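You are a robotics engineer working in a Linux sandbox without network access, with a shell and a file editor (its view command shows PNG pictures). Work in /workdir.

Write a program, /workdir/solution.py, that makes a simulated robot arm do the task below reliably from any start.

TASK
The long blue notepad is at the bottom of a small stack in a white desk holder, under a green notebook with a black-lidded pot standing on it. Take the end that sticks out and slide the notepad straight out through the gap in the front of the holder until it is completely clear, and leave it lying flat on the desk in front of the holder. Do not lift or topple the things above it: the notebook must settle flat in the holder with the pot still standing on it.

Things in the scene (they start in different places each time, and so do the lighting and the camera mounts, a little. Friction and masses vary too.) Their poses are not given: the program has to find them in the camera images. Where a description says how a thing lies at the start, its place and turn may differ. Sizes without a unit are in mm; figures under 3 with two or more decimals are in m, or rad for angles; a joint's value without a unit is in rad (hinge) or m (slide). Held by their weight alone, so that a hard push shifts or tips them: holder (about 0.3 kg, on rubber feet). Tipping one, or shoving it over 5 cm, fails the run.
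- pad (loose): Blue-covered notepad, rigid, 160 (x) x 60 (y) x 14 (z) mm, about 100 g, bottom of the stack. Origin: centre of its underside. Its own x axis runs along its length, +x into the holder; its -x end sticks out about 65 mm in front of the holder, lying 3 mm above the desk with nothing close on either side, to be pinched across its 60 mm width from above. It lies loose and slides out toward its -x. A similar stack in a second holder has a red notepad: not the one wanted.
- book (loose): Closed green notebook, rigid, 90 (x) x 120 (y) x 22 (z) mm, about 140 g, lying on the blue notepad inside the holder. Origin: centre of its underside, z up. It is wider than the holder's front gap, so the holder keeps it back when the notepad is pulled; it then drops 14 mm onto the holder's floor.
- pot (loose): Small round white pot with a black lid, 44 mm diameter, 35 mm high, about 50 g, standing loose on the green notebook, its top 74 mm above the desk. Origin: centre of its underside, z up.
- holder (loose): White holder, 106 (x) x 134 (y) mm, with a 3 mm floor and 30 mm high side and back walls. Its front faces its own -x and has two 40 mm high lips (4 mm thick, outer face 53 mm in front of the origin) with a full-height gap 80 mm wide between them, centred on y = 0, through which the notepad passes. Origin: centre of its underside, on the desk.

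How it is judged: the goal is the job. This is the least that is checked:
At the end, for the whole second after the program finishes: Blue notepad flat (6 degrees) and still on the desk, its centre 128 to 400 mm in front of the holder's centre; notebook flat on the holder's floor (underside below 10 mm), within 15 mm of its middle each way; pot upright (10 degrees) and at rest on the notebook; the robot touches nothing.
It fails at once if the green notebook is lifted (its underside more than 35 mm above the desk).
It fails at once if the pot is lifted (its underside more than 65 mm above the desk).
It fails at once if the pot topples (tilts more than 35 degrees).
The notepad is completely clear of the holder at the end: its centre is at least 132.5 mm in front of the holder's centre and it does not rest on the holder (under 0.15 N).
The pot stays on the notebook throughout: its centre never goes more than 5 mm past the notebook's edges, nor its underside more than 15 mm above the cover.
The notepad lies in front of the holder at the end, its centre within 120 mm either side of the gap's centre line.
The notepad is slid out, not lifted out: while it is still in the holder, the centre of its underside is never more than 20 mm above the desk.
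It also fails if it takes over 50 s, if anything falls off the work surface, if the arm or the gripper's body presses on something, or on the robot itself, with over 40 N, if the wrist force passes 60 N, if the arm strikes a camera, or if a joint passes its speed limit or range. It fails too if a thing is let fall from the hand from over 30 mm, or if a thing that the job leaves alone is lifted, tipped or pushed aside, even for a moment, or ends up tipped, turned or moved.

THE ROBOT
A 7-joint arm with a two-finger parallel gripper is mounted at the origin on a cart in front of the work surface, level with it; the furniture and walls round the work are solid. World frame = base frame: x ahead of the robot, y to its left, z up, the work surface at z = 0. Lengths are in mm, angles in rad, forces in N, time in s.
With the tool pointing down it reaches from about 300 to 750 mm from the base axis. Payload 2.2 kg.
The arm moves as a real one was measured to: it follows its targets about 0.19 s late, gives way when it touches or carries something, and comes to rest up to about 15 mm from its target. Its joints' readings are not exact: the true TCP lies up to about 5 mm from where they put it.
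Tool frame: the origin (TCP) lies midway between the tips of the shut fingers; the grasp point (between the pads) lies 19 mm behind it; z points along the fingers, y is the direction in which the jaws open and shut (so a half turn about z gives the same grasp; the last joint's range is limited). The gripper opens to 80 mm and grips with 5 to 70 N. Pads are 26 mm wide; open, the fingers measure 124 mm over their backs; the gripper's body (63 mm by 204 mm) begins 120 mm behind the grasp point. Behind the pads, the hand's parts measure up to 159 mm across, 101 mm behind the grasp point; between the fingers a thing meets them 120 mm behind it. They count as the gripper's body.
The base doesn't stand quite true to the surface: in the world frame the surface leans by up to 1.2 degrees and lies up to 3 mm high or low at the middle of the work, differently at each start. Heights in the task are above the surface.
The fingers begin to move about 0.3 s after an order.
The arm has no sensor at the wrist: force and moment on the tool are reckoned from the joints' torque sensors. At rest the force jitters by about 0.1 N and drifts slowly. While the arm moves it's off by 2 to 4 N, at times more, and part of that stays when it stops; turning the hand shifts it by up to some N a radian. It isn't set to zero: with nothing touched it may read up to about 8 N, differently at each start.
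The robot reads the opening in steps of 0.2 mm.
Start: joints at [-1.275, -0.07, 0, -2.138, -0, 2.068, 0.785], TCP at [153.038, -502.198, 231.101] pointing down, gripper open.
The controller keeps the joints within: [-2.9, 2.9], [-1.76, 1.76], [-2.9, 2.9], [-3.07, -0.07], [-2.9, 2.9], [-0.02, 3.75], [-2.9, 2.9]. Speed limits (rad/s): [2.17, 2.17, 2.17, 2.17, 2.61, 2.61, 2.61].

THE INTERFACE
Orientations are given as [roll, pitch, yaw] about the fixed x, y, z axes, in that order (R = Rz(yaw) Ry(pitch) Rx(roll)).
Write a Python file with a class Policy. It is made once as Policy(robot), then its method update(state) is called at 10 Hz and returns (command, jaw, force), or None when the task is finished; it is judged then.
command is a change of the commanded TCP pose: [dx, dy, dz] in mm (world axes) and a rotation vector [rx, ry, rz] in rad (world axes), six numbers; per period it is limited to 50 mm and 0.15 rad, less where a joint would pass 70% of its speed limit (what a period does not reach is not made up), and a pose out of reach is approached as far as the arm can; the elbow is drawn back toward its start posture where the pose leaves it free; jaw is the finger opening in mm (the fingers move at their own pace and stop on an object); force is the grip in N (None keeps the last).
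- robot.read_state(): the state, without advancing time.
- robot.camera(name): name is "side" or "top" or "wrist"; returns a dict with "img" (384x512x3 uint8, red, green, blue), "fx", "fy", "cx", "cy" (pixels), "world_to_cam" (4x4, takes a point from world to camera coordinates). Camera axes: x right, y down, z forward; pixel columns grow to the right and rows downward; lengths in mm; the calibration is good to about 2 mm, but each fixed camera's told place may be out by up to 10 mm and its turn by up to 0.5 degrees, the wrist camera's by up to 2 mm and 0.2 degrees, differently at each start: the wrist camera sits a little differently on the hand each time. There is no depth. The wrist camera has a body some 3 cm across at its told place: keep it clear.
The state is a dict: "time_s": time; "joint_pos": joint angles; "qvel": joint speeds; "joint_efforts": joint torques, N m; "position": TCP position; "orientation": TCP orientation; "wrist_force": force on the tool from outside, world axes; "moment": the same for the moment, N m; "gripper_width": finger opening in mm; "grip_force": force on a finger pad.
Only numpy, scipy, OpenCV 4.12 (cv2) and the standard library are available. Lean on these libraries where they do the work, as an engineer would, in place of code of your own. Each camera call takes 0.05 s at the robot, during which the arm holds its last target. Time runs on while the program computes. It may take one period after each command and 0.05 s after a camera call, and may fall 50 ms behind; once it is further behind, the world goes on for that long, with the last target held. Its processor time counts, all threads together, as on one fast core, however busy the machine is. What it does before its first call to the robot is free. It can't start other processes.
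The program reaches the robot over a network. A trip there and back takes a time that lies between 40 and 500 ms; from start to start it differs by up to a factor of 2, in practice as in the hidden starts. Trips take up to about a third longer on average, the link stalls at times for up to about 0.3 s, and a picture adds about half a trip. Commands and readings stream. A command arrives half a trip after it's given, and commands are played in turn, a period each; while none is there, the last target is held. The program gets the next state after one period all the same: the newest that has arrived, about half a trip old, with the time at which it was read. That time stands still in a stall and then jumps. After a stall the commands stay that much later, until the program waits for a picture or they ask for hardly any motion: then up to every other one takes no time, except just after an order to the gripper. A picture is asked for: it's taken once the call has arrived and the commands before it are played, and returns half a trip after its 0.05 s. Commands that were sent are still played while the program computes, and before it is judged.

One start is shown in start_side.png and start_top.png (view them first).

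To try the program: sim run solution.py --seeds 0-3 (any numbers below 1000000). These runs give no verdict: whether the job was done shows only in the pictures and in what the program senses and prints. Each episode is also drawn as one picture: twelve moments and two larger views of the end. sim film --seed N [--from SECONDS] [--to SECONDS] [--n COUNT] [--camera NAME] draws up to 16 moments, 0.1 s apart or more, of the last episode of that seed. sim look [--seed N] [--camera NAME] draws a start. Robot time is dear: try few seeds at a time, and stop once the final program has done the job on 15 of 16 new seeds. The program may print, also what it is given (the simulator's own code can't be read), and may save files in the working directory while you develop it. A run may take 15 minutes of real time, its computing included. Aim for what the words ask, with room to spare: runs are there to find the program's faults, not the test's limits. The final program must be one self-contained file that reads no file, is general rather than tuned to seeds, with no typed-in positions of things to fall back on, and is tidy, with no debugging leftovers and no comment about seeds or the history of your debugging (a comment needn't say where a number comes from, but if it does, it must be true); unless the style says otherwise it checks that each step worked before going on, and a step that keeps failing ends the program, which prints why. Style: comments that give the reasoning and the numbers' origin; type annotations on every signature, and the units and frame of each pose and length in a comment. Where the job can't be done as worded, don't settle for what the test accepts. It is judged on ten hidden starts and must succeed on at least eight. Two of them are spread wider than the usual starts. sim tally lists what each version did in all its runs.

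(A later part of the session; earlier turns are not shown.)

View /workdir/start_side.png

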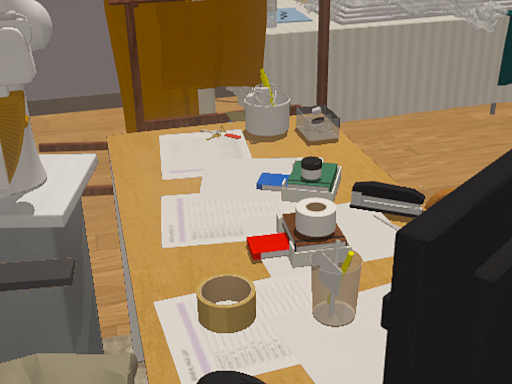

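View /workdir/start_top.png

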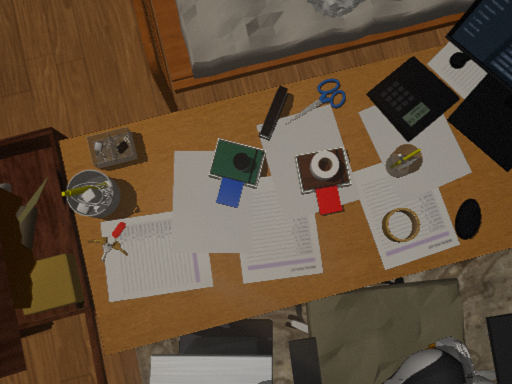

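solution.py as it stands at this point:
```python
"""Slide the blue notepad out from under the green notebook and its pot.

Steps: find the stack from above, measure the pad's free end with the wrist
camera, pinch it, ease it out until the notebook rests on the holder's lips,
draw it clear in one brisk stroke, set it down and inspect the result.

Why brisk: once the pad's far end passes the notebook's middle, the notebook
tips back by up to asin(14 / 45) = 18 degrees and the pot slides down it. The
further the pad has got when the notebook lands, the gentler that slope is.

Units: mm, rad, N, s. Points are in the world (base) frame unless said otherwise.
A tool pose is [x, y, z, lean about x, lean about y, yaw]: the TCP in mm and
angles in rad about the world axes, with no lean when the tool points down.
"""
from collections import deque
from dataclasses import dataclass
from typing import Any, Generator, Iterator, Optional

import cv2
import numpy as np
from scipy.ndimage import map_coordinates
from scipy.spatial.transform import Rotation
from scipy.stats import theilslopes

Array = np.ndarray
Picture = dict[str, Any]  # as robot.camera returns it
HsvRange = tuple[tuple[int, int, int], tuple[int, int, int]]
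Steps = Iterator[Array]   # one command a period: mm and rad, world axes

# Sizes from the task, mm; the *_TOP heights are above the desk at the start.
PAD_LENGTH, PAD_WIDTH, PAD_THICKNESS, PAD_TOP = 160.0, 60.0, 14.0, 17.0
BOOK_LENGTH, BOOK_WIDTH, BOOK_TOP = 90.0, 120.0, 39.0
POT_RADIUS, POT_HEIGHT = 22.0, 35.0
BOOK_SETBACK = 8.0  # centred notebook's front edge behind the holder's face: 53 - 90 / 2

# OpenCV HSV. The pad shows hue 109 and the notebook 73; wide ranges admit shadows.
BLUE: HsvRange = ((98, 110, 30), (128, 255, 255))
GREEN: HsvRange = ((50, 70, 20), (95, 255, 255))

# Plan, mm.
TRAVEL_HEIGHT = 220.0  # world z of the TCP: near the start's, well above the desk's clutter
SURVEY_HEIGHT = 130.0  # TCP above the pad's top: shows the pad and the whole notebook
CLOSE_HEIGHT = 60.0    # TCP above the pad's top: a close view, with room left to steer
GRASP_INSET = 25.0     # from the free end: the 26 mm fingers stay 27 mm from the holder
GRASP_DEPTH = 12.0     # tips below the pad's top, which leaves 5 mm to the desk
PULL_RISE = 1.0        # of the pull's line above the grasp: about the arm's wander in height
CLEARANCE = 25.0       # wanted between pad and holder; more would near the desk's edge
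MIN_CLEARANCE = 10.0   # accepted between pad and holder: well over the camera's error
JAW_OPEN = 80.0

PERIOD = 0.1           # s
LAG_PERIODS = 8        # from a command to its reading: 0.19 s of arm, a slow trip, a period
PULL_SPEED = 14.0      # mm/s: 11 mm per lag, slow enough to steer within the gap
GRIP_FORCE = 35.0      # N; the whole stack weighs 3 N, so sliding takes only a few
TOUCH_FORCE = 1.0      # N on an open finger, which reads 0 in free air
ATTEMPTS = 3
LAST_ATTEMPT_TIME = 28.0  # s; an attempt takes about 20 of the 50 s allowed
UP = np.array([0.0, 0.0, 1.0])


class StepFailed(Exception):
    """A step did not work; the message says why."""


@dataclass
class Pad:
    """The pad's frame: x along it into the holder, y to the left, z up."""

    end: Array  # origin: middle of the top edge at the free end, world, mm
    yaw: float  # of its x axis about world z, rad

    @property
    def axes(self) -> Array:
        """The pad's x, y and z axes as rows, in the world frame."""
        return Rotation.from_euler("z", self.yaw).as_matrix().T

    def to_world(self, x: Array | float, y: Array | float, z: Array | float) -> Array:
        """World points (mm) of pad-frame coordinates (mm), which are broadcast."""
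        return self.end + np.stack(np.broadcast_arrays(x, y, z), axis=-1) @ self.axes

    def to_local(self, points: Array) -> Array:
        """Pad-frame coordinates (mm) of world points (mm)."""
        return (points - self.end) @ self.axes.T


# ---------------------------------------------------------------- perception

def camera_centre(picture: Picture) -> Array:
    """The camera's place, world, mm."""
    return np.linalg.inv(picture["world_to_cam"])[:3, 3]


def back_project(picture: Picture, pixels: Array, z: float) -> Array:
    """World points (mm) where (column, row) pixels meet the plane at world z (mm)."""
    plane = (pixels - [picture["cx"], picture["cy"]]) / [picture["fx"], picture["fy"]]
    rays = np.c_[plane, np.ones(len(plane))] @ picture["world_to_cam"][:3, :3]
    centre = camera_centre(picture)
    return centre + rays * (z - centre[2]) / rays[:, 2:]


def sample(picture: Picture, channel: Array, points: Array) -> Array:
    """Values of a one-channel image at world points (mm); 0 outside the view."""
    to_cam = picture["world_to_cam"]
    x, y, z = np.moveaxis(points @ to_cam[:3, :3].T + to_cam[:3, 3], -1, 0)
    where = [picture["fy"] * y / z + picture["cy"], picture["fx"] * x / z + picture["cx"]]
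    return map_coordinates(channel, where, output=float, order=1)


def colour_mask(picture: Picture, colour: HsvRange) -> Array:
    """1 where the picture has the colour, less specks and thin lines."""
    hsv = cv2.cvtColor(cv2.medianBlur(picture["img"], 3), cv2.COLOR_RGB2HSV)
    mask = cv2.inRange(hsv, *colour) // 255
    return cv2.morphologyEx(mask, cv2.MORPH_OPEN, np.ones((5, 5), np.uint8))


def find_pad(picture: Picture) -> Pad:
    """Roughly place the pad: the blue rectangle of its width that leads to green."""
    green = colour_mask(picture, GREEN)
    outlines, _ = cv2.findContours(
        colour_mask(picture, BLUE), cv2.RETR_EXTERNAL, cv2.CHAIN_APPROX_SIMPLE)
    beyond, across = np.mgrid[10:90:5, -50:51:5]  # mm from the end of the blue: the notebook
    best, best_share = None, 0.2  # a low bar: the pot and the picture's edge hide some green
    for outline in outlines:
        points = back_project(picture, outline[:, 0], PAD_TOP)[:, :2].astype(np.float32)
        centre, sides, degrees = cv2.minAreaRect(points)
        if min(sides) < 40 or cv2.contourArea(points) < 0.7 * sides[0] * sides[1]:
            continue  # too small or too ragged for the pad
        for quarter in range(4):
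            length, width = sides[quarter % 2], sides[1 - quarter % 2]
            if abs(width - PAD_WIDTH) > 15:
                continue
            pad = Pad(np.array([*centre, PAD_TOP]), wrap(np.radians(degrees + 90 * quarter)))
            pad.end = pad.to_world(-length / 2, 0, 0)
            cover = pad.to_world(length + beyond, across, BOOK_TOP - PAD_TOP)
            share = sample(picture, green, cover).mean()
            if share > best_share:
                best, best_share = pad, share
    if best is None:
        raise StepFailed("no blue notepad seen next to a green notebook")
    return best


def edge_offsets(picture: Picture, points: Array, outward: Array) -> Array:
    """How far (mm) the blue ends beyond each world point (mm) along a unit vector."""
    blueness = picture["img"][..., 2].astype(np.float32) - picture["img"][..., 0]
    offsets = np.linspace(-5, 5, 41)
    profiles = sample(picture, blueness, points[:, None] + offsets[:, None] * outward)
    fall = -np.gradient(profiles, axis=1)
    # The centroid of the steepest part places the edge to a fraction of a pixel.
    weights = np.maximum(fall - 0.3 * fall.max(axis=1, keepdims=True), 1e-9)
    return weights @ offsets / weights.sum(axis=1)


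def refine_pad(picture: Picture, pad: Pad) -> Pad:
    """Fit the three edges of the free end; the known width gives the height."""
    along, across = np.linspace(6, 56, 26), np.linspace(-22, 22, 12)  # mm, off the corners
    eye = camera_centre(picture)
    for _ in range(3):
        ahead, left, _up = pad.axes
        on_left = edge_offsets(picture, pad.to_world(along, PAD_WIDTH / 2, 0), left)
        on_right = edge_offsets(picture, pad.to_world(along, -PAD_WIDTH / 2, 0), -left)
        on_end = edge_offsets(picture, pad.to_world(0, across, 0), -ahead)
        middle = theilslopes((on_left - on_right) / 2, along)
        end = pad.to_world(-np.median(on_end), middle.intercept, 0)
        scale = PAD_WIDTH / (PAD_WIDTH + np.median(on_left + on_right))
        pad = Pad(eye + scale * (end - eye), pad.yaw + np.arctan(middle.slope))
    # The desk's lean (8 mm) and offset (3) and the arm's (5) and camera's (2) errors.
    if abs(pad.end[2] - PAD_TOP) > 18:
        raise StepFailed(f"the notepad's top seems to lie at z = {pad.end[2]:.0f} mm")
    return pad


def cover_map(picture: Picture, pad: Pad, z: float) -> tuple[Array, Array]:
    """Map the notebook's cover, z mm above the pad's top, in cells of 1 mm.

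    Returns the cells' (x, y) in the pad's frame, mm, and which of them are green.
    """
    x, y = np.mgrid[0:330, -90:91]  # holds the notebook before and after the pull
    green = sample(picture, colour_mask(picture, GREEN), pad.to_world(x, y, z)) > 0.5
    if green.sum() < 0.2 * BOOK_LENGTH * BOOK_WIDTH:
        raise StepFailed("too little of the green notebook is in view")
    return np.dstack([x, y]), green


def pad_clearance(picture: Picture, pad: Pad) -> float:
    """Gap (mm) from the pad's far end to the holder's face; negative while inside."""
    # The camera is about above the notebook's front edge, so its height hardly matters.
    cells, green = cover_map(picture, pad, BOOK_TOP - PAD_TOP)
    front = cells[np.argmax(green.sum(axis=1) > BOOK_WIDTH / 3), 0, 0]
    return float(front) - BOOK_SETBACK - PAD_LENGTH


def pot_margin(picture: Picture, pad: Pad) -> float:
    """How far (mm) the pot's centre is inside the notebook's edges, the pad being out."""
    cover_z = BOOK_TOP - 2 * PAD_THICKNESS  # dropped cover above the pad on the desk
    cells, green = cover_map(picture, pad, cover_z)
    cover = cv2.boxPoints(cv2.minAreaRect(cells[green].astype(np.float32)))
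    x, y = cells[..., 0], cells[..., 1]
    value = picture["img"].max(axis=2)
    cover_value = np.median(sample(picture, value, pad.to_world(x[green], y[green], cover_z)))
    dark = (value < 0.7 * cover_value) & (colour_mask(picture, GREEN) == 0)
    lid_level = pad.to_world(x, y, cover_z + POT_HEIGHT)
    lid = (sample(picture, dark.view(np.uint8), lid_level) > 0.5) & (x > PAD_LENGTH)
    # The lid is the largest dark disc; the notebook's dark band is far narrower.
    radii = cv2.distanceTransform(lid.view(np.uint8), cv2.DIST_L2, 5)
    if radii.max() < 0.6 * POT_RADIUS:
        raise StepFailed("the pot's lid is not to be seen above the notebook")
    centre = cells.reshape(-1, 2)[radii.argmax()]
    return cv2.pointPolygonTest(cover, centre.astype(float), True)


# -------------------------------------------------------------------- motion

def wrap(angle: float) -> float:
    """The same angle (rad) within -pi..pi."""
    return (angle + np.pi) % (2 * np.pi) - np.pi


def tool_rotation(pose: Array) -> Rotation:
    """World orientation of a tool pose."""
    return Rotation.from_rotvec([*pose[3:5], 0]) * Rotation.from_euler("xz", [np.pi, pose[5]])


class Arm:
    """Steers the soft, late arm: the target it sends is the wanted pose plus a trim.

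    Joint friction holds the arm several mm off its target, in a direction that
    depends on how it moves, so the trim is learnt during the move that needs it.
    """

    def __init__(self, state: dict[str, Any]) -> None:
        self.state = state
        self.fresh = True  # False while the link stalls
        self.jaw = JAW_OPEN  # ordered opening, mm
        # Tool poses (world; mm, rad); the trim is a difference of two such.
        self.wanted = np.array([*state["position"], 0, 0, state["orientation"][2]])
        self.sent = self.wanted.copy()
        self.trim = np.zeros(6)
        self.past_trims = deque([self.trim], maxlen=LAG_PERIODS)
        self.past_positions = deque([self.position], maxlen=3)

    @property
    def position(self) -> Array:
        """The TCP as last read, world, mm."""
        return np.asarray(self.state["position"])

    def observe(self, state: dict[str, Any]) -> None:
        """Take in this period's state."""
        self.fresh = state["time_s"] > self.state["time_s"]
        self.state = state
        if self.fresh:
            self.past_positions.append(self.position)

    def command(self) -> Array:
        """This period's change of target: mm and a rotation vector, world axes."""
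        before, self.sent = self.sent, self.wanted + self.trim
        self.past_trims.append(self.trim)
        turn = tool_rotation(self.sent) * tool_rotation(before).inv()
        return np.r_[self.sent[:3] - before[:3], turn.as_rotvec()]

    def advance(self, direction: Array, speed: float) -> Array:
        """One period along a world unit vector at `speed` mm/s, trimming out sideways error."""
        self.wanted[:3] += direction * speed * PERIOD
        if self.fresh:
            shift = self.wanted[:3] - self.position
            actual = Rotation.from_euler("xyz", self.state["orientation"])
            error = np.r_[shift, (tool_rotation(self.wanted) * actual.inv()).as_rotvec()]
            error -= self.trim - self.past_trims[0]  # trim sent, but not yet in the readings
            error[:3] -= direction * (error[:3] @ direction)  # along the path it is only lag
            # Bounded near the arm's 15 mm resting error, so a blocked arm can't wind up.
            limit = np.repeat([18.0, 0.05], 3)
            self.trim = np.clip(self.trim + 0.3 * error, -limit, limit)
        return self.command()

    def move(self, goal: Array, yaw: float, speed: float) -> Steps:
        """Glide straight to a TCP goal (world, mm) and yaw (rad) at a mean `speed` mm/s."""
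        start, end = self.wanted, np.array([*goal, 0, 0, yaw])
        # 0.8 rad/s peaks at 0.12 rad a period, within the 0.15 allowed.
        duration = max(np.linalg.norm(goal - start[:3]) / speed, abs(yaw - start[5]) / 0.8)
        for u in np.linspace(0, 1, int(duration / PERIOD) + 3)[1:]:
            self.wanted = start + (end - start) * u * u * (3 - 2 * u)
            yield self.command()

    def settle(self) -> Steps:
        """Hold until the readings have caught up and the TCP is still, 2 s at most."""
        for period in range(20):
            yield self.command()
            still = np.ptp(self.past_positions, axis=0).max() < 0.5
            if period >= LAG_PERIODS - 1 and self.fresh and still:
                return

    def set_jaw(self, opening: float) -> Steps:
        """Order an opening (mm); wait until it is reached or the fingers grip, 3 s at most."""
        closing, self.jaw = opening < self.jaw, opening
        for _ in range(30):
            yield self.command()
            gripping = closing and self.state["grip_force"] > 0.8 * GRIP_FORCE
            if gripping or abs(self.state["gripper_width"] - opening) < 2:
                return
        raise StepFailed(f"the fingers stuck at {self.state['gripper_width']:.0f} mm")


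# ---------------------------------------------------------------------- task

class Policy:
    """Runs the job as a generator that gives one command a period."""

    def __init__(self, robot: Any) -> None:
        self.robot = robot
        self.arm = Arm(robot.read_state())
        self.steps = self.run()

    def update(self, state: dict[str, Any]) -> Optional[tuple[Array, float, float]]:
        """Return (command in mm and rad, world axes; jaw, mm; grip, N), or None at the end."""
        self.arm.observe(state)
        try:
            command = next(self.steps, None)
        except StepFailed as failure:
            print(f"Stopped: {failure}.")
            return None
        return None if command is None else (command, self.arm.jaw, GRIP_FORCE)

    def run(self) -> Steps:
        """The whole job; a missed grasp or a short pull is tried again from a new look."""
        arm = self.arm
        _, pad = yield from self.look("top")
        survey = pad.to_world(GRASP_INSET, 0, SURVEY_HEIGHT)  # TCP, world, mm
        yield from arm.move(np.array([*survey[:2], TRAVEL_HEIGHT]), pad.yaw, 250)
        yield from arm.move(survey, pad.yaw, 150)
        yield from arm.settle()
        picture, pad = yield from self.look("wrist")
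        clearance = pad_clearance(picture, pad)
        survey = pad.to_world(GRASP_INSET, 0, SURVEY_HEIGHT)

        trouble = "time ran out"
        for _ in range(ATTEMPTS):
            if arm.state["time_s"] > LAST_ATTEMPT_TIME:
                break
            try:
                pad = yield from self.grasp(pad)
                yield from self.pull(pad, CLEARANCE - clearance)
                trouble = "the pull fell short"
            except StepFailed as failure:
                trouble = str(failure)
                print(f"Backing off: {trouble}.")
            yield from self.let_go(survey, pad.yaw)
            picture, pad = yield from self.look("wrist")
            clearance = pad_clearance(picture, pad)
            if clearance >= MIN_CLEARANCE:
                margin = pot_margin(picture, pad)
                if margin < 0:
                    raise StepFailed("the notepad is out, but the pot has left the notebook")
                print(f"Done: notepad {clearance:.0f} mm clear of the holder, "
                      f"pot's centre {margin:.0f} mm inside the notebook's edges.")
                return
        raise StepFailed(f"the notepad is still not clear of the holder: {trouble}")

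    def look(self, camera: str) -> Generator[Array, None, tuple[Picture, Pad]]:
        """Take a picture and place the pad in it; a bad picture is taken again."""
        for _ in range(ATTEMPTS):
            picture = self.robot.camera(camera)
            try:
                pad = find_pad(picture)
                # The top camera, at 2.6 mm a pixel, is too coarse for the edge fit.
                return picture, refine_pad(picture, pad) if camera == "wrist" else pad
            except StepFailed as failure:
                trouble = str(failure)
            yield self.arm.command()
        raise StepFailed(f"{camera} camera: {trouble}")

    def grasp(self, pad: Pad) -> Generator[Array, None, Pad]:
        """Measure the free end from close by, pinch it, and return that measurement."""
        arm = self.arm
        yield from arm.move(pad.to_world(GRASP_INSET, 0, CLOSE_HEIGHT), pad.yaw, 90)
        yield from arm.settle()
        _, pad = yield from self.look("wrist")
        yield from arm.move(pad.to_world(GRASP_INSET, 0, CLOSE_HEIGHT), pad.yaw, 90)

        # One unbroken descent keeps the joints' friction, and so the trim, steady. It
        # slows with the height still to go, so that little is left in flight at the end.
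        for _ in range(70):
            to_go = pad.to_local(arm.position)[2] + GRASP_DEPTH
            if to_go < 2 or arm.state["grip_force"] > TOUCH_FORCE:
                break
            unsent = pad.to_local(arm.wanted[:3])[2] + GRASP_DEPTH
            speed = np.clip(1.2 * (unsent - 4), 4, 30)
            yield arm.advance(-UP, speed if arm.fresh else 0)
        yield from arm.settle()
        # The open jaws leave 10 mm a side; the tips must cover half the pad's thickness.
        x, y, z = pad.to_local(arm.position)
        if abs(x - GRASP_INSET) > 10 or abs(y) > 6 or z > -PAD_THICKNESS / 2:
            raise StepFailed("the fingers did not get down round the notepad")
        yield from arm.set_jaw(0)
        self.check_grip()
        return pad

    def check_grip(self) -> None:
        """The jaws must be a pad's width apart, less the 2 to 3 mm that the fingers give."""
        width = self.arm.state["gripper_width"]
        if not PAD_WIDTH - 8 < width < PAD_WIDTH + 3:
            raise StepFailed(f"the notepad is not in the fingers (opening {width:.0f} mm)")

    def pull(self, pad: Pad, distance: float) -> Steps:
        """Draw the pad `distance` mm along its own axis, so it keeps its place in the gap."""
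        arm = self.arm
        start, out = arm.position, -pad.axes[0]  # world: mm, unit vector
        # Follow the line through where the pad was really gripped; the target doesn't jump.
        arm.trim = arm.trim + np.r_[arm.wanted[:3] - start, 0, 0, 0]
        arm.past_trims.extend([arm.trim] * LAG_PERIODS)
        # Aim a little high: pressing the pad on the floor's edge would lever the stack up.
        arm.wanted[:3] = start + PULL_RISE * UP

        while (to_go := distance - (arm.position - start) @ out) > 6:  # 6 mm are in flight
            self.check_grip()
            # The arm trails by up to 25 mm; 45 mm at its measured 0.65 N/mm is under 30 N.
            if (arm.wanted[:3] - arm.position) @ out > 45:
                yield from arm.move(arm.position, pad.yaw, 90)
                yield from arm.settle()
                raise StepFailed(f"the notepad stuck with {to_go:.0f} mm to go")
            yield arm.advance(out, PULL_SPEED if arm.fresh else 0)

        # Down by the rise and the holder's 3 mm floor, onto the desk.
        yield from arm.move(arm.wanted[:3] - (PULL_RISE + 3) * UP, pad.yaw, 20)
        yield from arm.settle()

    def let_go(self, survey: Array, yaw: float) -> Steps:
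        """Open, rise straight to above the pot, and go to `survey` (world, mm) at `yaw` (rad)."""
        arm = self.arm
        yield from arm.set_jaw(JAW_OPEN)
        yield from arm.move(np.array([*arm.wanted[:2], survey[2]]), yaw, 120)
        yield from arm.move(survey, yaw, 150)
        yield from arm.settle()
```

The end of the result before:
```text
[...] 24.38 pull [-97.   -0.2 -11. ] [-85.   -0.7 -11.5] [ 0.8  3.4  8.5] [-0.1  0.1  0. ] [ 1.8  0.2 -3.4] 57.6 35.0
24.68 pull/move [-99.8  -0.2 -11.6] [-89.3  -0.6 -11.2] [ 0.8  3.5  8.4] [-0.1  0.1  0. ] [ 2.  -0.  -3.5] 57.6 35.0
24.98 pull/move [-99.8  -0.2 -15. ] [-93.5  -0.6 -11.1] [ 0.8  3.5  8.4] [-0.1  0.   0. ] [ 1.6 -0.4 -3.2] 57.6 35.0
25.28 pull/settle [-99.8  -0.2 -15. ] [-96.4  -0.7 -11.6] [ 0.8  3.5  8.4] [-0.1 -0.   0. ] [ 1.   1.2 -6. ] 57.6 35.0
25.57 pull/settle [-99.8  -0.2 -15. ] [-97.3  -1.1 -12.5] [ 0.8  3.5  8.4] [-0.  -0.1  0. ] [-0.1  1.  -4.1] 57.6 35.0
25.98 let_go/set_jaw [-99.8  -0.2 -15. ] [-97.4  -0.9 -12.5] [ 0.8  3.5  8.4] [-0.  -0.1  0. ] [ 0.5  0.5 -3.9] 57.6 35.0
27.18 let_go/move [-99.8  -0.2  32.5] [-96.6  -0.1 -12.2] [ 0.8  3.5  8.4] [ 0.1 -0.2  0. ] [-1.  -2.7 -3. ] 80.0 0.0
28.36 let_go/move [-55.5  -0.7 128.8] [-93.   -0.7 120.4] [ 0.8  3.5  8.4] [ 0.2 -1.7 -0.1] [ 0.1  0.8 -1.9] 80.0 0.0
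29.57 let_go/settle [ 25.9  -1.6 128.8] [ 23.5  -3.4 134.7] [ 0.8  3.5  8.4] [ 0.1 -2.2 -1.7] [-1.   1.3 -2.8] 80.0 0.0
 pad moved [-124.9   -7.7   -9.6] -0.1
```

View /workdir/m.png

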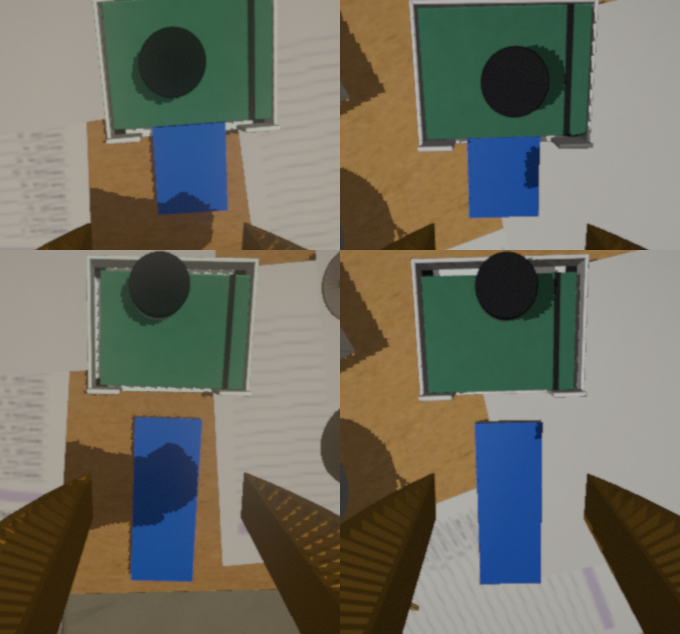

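```bash
cd /workdir; sim film --seed 1 --from 17.7 --to 18.2 --n 6 --camera side; sim film --seed 2 --from 20.7 --to 21.2 --n 6 --camera side;  sim film --seed 2 --from 15 --to 20 --n 6 --camera wrist; python3 -c "
import cv2,numpy as np
rows=[]
for f,(u,v,h) in (('pics/part_4_1.png',(205,195,50)),('pics/part_5_2.png',(238,130,36))):
    I=cv2.imread(f)
    T=[cv2.resize(I[300*(k//3)+v-h*3//4:300*(k//3)+v+h*3//4,400*(k%3)+u-h:400*(k%3)+u+h],(400,300),interpolation=cv2.INTER_CUBIC) for k in range(6)]
    rows+=[np.hstack(T[:3]),np.hstack(T[3:])]
cv2.imwrite('m.png',np.vstack(rows))
import pickle,glob,solution as S
for f in sorted(glob.glob('data/r*'))[-2:]:
  L,P=pickle.load(open(f,'rb'))
  for n,c in P:
    p=S.find_pad(c)
    try:p=S.refine_pad(c,p)
    except Exception as e:print(e)
    print(n,p.end.round(1),np.degrees(p.yaw).round(2),c['fx'],c['cx'],c['cy'])
"
```

View /workdir/m.png

View /workdir/pics/part_6_2.png

```text
picture: /workdir/pics/part_4_1.png
picture: /workdir/pics/part_5_2.png
picture: /workdir/pics/part_6_2.png
top [ 457.9 -358.4   35. ] 12.04 514.7022668511719 260.33796196401977 196.47082496068595
wrist [ 465.3 -379.1   20.6] 14.39 374.054798798299 257.86257178837815 192.3799095556537
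wrist [ 465.  -378.2   19.7] 14.52 374.054798798299 257.86257178837815 192.3799095556537
wrist [ 352.2 -409.1   20.4] 13.79 374.054798798299 257.86257178837815 192.3799095556537
top [554.3 111.1  30.9] -11.97 514.7022668511719 260.33796196401977 196.47082496068595
wrist [549.1 105.4  16. ] -9.83 374.054798798299 257.86257178837815 192.3799095556537
wrist [548.5 107.2  17.2] -9.92 374.054798798299 257.86257178837815 192.3799095556537
wrist [424.2 121.2   7.7] -9.99 374.054798798299 257.86257178837815 192.3799095556537
```

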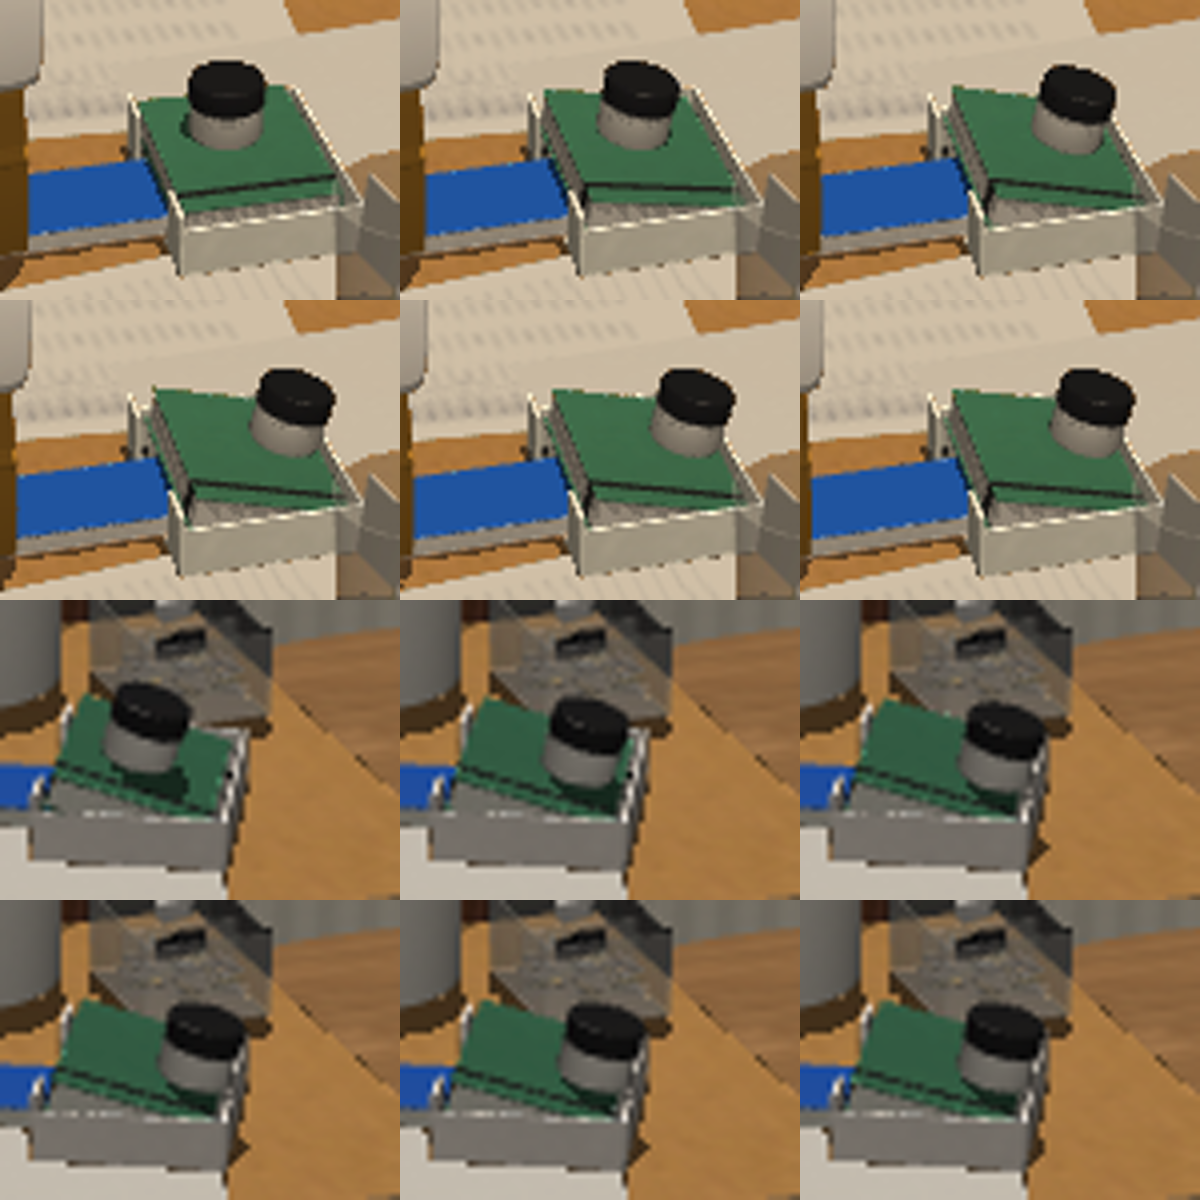

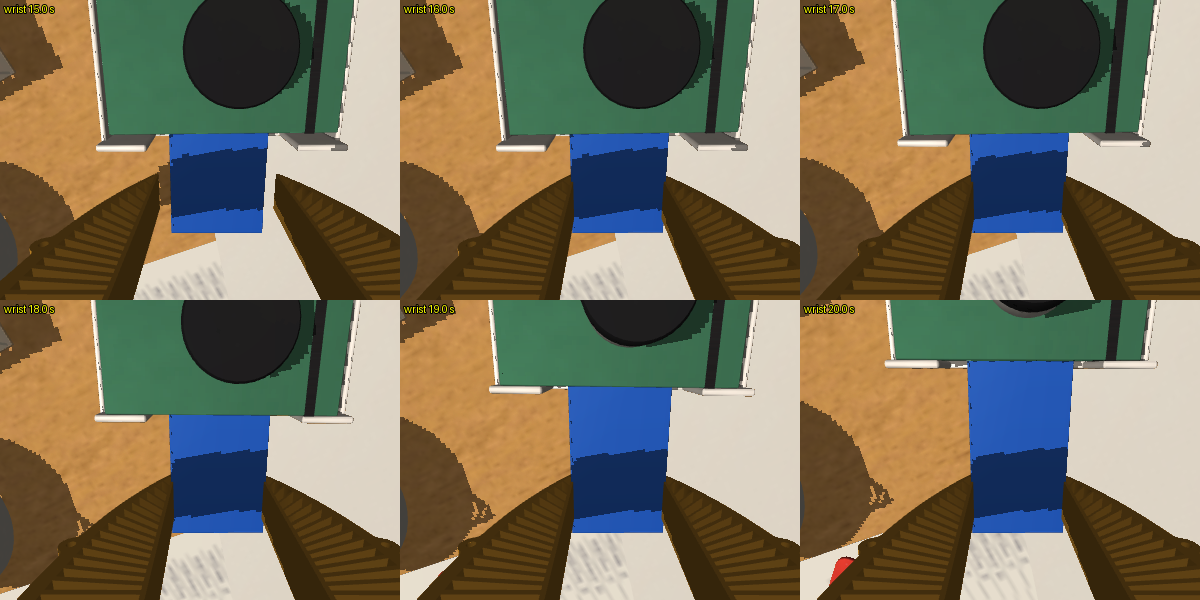

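```bash
cd /workdir; sim film --seed 2 --from 25.6 --to 27.8 --n 12 --camera wrist; python3 show.py 1 0 | grep let_go;  python3 -c "
import pickle,glob,cv2,numpy as np
L,P=pickle.load(open(sorted(glob.glob('data/r*'))[-1],'rb'))
cv2.imwrite('m.png',cv2.resize(np.hstack([P[1][1]['img'],P[3][1]['img']])[:,:,::-1],None,fx=1.6,fy=1.6))"
```

View /workdir/pics/part_7_2.png

View /workdir/m.png

```text
picture: /workdir/pics/part_7_2.png
25.98 let_go/set_jaw [-99.8  -0.2 -15. ] [-97.4  -0.9 -12.5] [ 0.8  3.5  8.4] [-0.  -0.1  0. ] [ 0.5  0.5 -3.9] 57.6 35.0
26.38 let_go/set_jaw [-99.8  -0.2 -15. ] [-97.5  -0.7 -12.5] [ 0.8  3.5  8.4] [ 0.  -0.1  0. ] [ 0.4  0.1 -4.1] 57.6 35.0
26.78 let_go/move [-99.8  -0.2 -12.6] [-96.6  -0.2 -12.2] [ 0.8  3.5  8.4] [ 0.1 -0.2  0. ] [-0.9 -2.7 -3.1] 79.3 0.0
27.18 let_go/move [-99.8  -0.2  32.5] [-96.6  -0.1 -12.2] [ 0.8  3.5  8.4] [ 0.1 -0.2  0. ] [-1.  -2.7 -3. ] 80.0 0.0
27.57 let_go/move [-99.8  -0.2  96.3] [-91.5   1.8   4.3] [ 0.8  3.5  8.4] [ 0.4 -1.1 -0. ] [ 0.6  0.5 -5.3] 80.0 0.0
27.97 let_go/move [-99.8  -0.2 128.8] [-92.2   0.3  64.6] [ 0.8  3.5  8.4] [ 0.2 -1.3 -0. ] [ 1.9  2.9 -3.6] 80.0 0.0
28.36 let_go/move [-55.5  -0.7 128.8] [-93.   -0.7 120.4] [ 0.8  3.5  8.4] [ 0.2 -1.7 -0.1] [ 0.1  0.8 -1.9] 80.0 0.0
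28.77 let_go/move [ 12.9  -1.5 128.8] [-84.6  -2.  135.5] [ 0.8  3.5  8.4] [ 0.5 -2.2 -0.7] [-2.5  1.  -2.2] 80.0 0.0
29.18 let_go/settle [ 25.9  -1.6 128.8] [-21.2  -2.5 140.9] [ 0.8  3.5  8.4] [ 0.6 -2.6 -1.7] [-0.8  0.6 -1.9] 80.0 0.0
29.57 let_go/settle [ 25.9  -1.6 128.8] [ 23.5  -3.4 134.7] [ 0.8  3.5  8.4] [ 0.1 -2.2 -1.7] [-1.   1.3 -2.8] 80.0 0.0
29.98 let_go/settle [ 25.9  -1.6 128.8] [ 26.2  -2.5 134.3] [ 0.8  3.5  8.4] [-0.  -2.1 -1.7] [-2.4 -0.3 -2.6] 80.0 0.0
```

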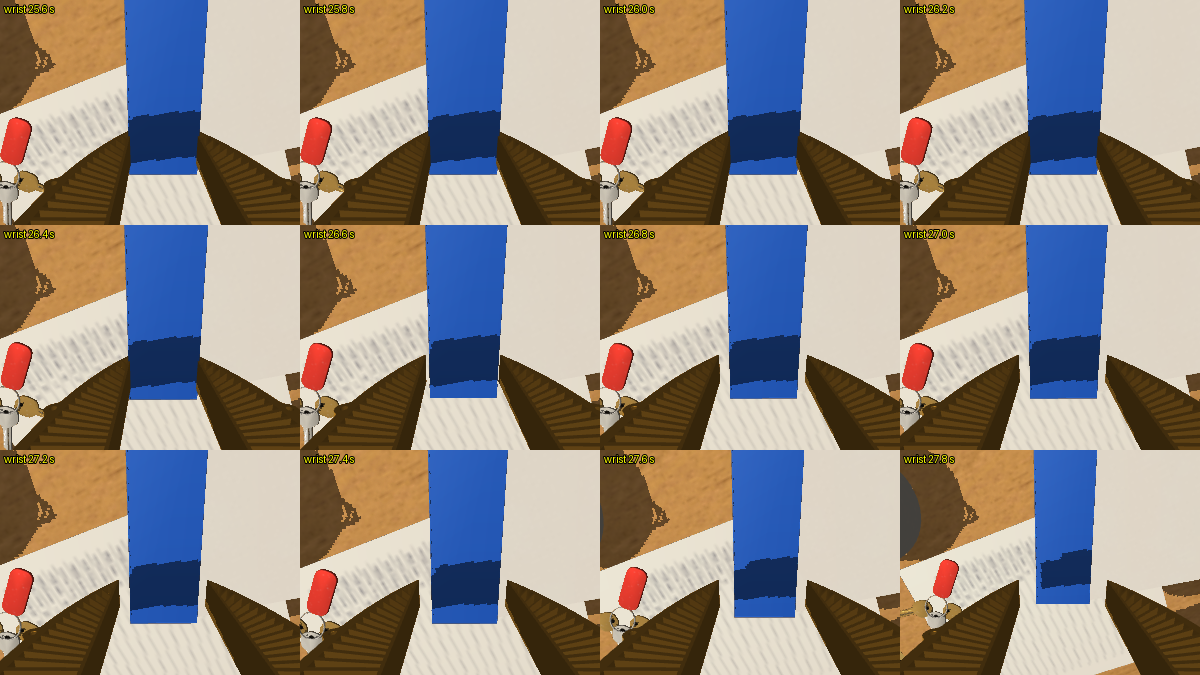

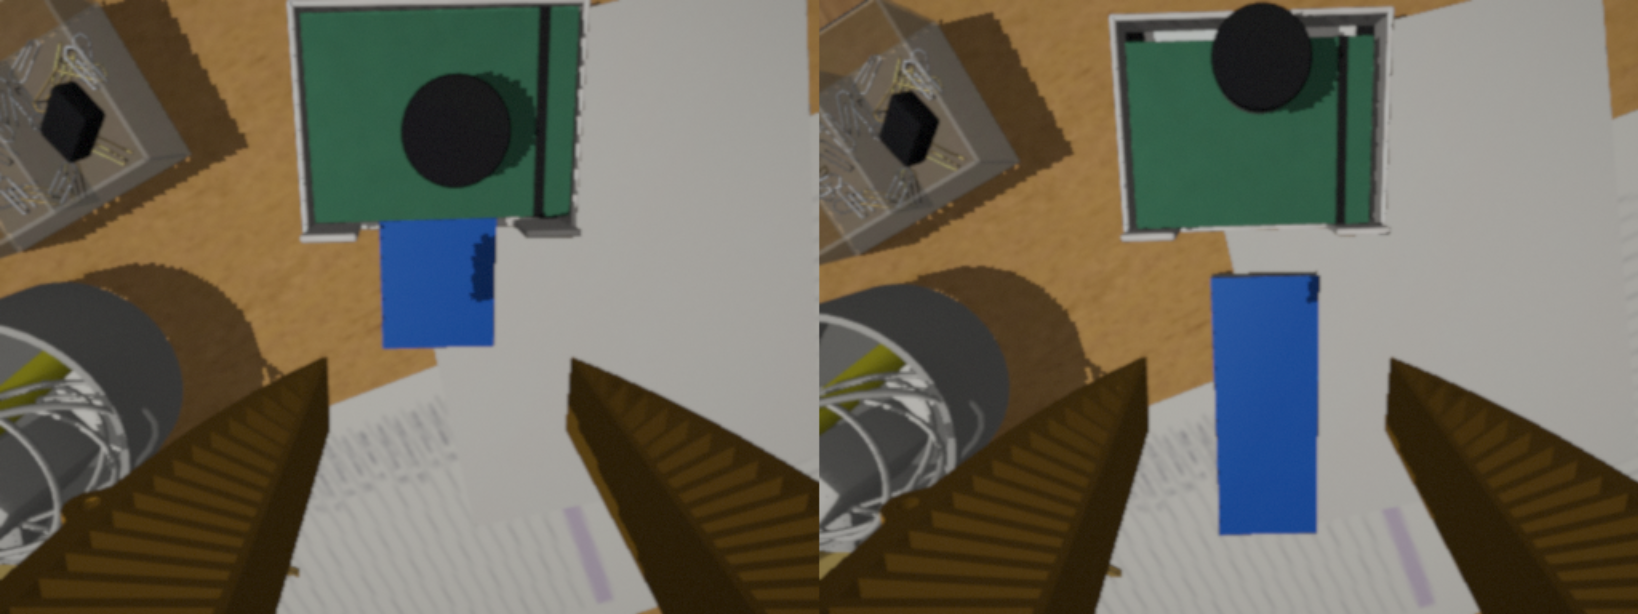

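```bash
cd /workdir; python3 - <<'E'
s=open('solution.py').read()
def rep(a,b):
    global s
    assert s.count(a)==1,a
    s=s.replace(a,b)
a=s.index("camera, pinch it");b=s.index("Units: mm")
s=s[:a]+'''camera, pinch it, draw it clear along its own axis, set it down and inspect the
result.

Once the pad's far end passes the notebook's middle, the notebook tips back by
about atan(14 / 45) = 17 degrees. The pot may slide down that slope as far as the
holder's back wall, which stands 5 mm above the dropped cover. So the pull is
slow and level: raising the pad would steepen the slope, and at speed the soft
arm swerves toward the holder's lips.

'''+s[b:]
rep("PULL_SPEED = 14.0      # mm/s: 11 mm per lag, slow enough to steer within the gap","PULL_SPEED = 17.0      # mm/s: 14 mm per lag, slow enough to steer within the gap")
rep("CLEARANCE = 25.0       # wanted between pad and holder; more would near the desk's edge","SET_DOWN = 6.0         # the rise, the holder's 3 mm floor, and 2 lost to joint friction\nCLEARANCE = 22.0       # wanted between pad and holder; more would near the desk's edge")
rep("LAST_ATTEMPT_TIME = 28.0  # s; an attempt takes about 20 of the 50 s allowed","LAST_ATTEMPT_TIME = 24.0  # s; an attempt takes up to about 25 of the 50 s allowed")
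rep("> 6:  # 6 mm are in flight","> 8:  # about 8 mm in flight")
rep('''        # Down by the rise and the holder's 3 mm floor, onto the desk.
        yield from arm.move(arm.wanted[:3] - (PULL_RISE + 3) * UP''','''        yield from arm.move(arm.wanted[:3] - SET_DOWN * UP''')
rep('''"""Draw the pad `distance` mm along its own axis, so it keeps its place in the gap."""''','''"""Draw the pad out by `distance` mm and lower it onto the desk.

        Pulled along its own axis, it keeps its place in the gap even if it lies askew.
        """''')
rep("# The arm trails by up to 25 mm; 45 mm at its measured 0.65 N/mm is under 30 N.","# The readings trail by about 20 mm; 45 mm of stretch, at the 0.65 N/mm\n            # measured against the desk, would still be under 30 N.")
rep("JAW_OPEN = 80.0\n","JAW_OPEN = 80.0        # the gripper's widest\n")
rep("speed = np.clip(1.2 * (unsent - 4), 4, 30)","speed = np.clip(1.2 * (unsent - 4), 4, 30)  # mm/s")
open('solution.py','w').write(s)
E
cat solution.py devtail.py > dev.py; sim run dev.py --seeds 100-103; python3 show.py 4
```

View /workdir/m.png

```text
seed 100: ran (28.79 s)
  peaks (forces smoothed over 0.04 s; joint_speed as a share of its limit): {'wrist_N': 3.47, 'joint_speed': 0.26}
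  printed:
    Done: notepad 23 mm clear of the holder, pot's centre 17 mm inside the notebook's edges.
    data/r1799217981667.pkl
seed 101: ran (26.77 s)
  peaks (forces smoothed over 0.04 s; joint_speed as a share of its limit): {'wrist_N': 3.89, 'joint_speed': 0.23}
  printed:
    Done: notepad 19 mm clear of the holder, pot's centre 20 mm inside the notebook's edges.
    data/r1799217979850.pkl
seed 102: ran (28.02 s)
  peaks (forces smoothed over 0.04 s; joint_speed as a share of its limit): {'wrist_N': 3.81, 'joint_speed': 0.27}
  printed:
    Done: notepad 18 mm clear of the holder, pot's centre 20 mm inside the notebook's edges.
    data/r1799217979877.pkl
seed 103: ran (27.15 s)
  peaks (forces smoothed over 0.04 s; joint_speed as a share of its limit): {'wrist_N': 3.65, 'joint_speed': 0.21}
  printed:
    Done: notepad 23 mm clear of the holder, pot's centre 16 mm inside the notebook's edges.
    data/r1799217979338.pkl
seed 100 drawn, picture: /workdir/pics/film_10_100.png
seed 101 drawn, picture: /workdir/pics/film_10_101.png
seed 102 drawn, picture: /workdir/pics/film_10_102.png
seed 103 drawn, picture: /workdir/pics/film_10_103.png
4 run
== 0 data/r1799217979338.pkl [ 465.  -222.1   10. ] 12.3
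 grasp [ 24.4  -0.5 -12. ] dy -3.1 1.1 dz -0.7 0.2 end [-115.7    1.4   -1.1] vmax 27.0
 pad moved [-121.1   -6.    -7.5] -0.5
== 1 data/r1799217979850.pkl [ 416.8 -246.6    9.2] 4.4
 grasp [ 24.5  -0.6 -11.6] dy -2.9 1.1 dz -1.0 0.7 end [-116.     1.    -0.7] vmax 25.0
 pad moved [-114.8   -5.7    2.4] 0.1
== 2 data/r1799217979877.pkl [434.  -66.4  11.3] -3.0
 grasp [ 24.8  -0.5 -12. ] dy -1.3 1.0 dz -0.4 0.0 end [-115.1    0.5   -0.5] vmax 24.0
 pad moved [-113.7   -7.     0.5] 0.9
== 3 data/r1799217981667.pkl [ 509.6   61.4   13.8] -10.9
 grasp [ 25.4  -1.4 -12.3] dy -1.0 0.1 dz -0.7 0.2 end [-115.4   -0.3   -0.7] vmax 27.0
 pad moved [-117.    -7.1   -6.4] -0.3
```

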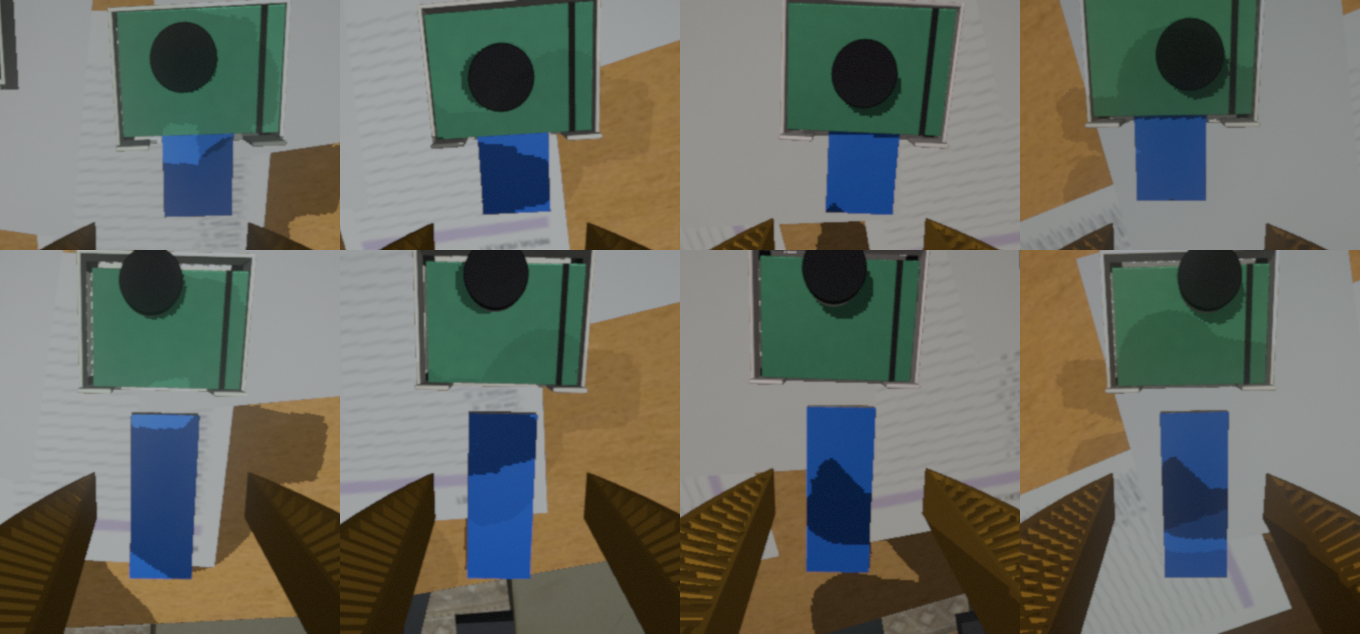

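```bash
cd /workdir; cat > ov.py <<'E'
import pickle,glob,cv2,numpy as np,solution as S
out=[]
for f in sorted(glob.glob('data/r*'))[-4:]:
  L,P=pickle.load(open(f,'rb'))
  ps=[S.refine_pad(c,S.find_pad(c)) for n,c in P[1:]];pad=ps[1]
  print([pad.to_local(p.end).round(1) for p in ps],'max finger force while open',max(s['grip_force'] for s,*_ in L if s['gripper_width']>70))
  x,y=np.mgrid[190:-60:-.5,140:-140:-.5];col=[]
  for z in (-17,18):
    a,b=[S.sample(P[k][1],P[k][1]['img'][...,2],pad.to_world(x,y,z)) for k in (1,3)]
    col.append(np.dstack([a,b,a]).astype(np.uint8))
  out.append(np.vstack(col))
cv2.imwrite('m.png',cv2.resize(np.hstack(out),None,fx=.75,fy=.75))
E
python3 ov.py
```

View /workdir/m.png

```text
[array([-0.2, -2. , -1.1]), array([0., 0., 0.]), array([-121.1,   -6. ,   -7.5])] max finger force while open 0.0
[array([-1.4, -2. , -3.4]), array([0., 0., 0.]), array([-114.8,   -5.7,    2.4])] max finger force while open 0.28063711943104863
[array([-0.2, -2.3, -2.2]), array([0., 0., 0.]), array([-113.7,   -7. ,    0.5])] max finger force while open 0.35165140056051314
[array([ 0.3, -1.2, -1.7]), array([0., 0., 0.]), array([-117. ,   -7.1,   -6.4])] max finger force while open 0.5416120472364128
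```

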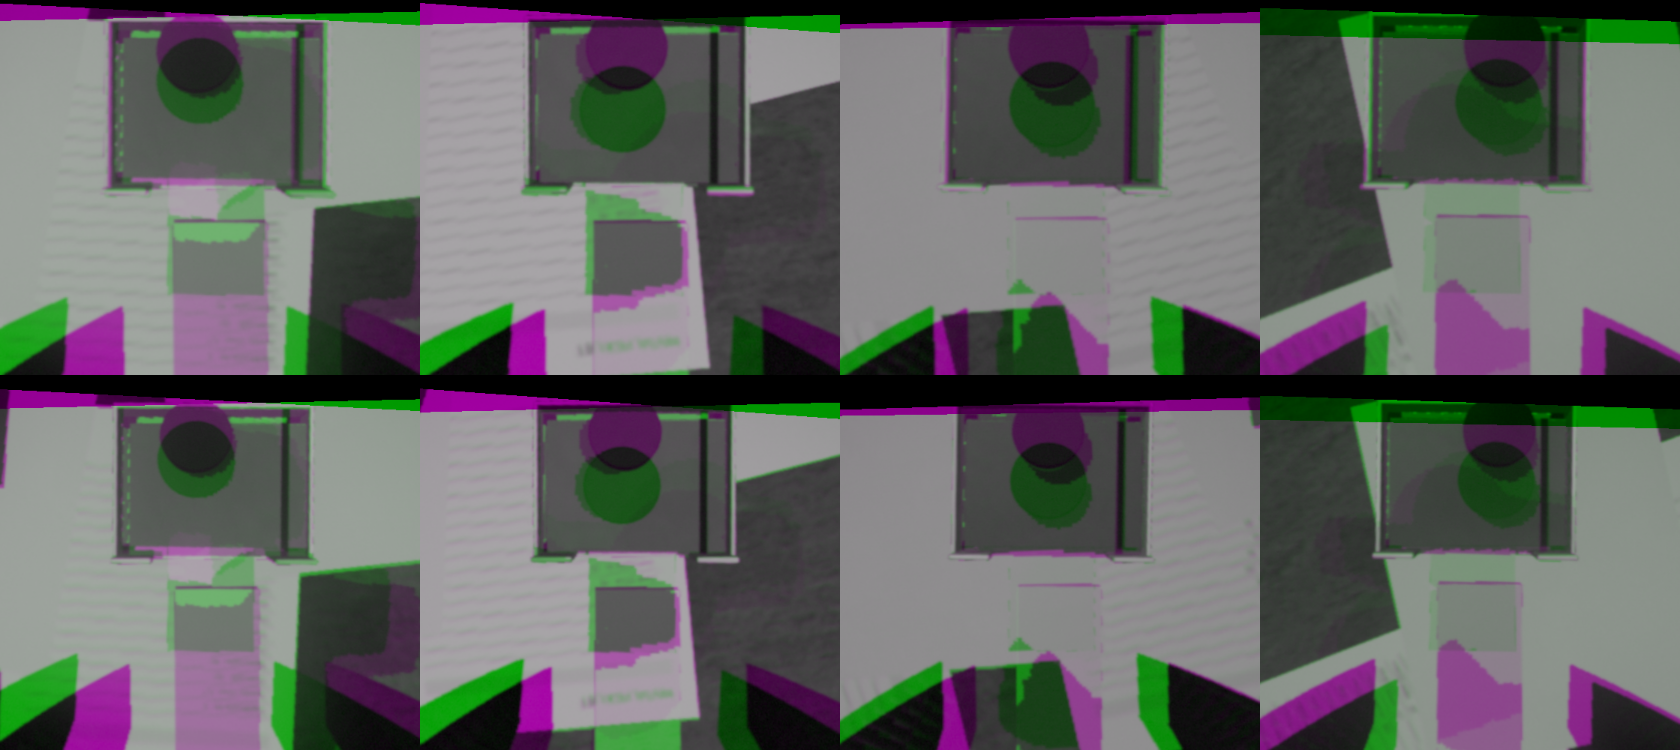

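```bash
cd /workdir; python3 - <<'E'
import pickle,glob,cv2,numpy as np,solution as S
np.set_printoptions(precision=1,suppress=True,linewidth=220)
for f in sorted(glob.glob('data/r*'))[-4:]:
  L,P=pickle.load(open(f,'rb'));c=P[2][1];pad=S.refine_pad(c,S.find_pad(c))
  print([(s['time_s'],ph,round(s['gripper_width']),round(s['grip_force'],2)) for s,w,t,ph in L if s['gripper_width']>70 and s['grip_force']>0][:12])
  a=np.linspace(6,56,13)
  print(S.edge_offsets(c,pad.to_world(a,30,0),pad.axes[1])+S.edge_offsets(c,pad.to_world(a,-30,0),-pad.axes[1]), S.sample(c,c['img'][...,2],pad.to_world(a,0,0)))
  for sg in (1,-1):
    for ch in (0,2): print('   ',sg,ch,S.sample(c,c['img'][...,ch],pad.to_world(a[:,None],sg*np.arange(27,33.1,.5),0)).mean(0).round())
E
```

```text
[]
[ 0.5  0.8  0.4 -0.1 -0.1 -0.1 -0.3  0.2  0.  -0.1 -0.  -0.4  0.1] [114.4 113.9 113.5 115.  114.2 115.  115.7 116.  115.  174.9 174.9 173.2 175. ]
    1 0 [ 48.  48.  48.  49.  50.  60.  81. 112. 137. 152. 157. 158. 158.]
    1 2 [118. 118. 117. 117. 116. 116. 121. 133. 147. 158. 162. 163. 163.]
    -1 0 [ 46.  46.  46.  46.  47.  55.  78. 109. 133. 145. 149. 150. 150.]
    -1 2 [115. 114. 113. 113. 111. 112. 117. 130. 144. 152. 155. 156. 156.]
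[(11.85, 'grasp/settle', 80, 0.03), (11.95, 'grasp/settle', 80, 0.28), (12.05, 'grasp/settle', 80, 0.25), (12.15, 'grasp/settle', 80, 0.26), (12.25, 'grasp/settle', 80, 0.25), (12.35, 'grasp/set_jaw', 80, 0.25), (12.45, 'grasp/set_jaw', 80, 0.25), (12.55, 'grasp/set_jaw', 80, 0.25), (12.65, 'grasp/set_jaw', 80, 0.24), (12.75, 'grasp/set_jaw', 80, 0.24), (12.85, 'grasp/set_jaw', 80, 0.24), (12.95, 'grasp/set_jaw', 73, 0.08)]
[ 0.3 -0.  -0.2 -0.5 -0.1  0.2 -0.  -0.1  0.1  0.  -0.1  0.2  0.6] [91.1 91.2 92.  91.1 92.1 92.1 93.7 93.1 92.9 93.  93.1 93.3 94. ]
    1 0 [ 17.  17.  17.  18.  19.  31.  61. 102. 137. 159. 166. 168. 168.]
    1 2 [ 93.  93.  93.  93.  93.  96. 105. 125. 147. 164. 170. 172. 172.]
    -1 0 [ 19.  19.  20.  20.  22.  34.  71. 114. 148. 164. 169. 171. 171.]
    -1 2 [102. 102. 102. 102. 103. 106. 116. 137. 158. 169. 174. 175. 175.]
[(12.7667, 'grasp/settle', 80, 0.2), (12.8583, 'grasp/settle', 80, 0.21), (12.9583, 'grasp/settle', 80, 0.22), (13.0667, 'grasp/set_jaw', 80, 0.23), (13.1667, 'grasp/set_jaw', 80, 0.24), (13.2667, 'grasp/set_jaw', 80, 0.24), (13.3667, 'grasp/set_jaw', 80, 0.25), (13.4667, 'grasp/set_jaw', 80, 0.26), (13.5667, 'grasp/set_jaw', 80, 0.27), (13.6583, 'grasp/set_jaw', 79, 0.25), (22.8667, 'let_go/set_jaw', 76, 0.35), (22.9667, 'let_go/move', 80, 0.34)]
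[ 0.   0.3 -0.  -1.1 -0.3 -0.1  0.   0.   0.2  0.  -0.1  0.   0. ] [143.5 143.3 143.7 144.  144.4 143.9 144.7 145.1 145.1 145.9 145.7 146.1 146. ]
    1 0 [ 24.  25.  25.  26.  29.  44.  75. 111. 137. 150. 154. 155. 155.]
    1 2 [124. 124. 123. 123. 122. 121. 122. 130. 139. 147. 149. 150. 150.]
    -1 0 [ 27.  27.  27.  27.  30.  48.  81. 118. 141. 151. 154. 155. 155.]
    -1 2 [144. 144. 144. 144. 143. 142. 139. 140. 144. 148. 149. 149. 150.]
[(23.4333, 'let_go/set_jaw', 75, 0.53), (23.525, 'let_go/move', 79, 0.54), (23.6333, 'let_go/move', 80, 0.54), (23.725, 'let_go/move', 80, 0.54), (23.825, 'let_go/move', 80, 0.54), (23.9333, 'let_go/move', 80, 0.54), (24.025, 'let_go/move', 80, 0.43)]
[ 0.6  0.3  0.  -1.2  0.1  0.2  0.  -0.   0.  -0.1 -0.2  0.2 -0.1] [131.7 132.5 132.8 132.  132.3 133.  132.3 133.  133.  133.5 132.5 133.7 133.2]
    1 0 [ 41.  42.  42.  43.  45.  57.  81. 112. 135. 146. 150. 150. 150.]
    1 2 [116. 116. 116. 116. 116. 117. 121. 132. 143. 150. 153. 153. 153.]
    -1 0 [ 41.  41.  41.  42.  44.  57.  84. 116. 137. 146. 149. 150. 150.]
    -1 2 [133. 133. 133. 133. 133. 133. 134. 140. 146. 150. 152. 152. 152.]
```

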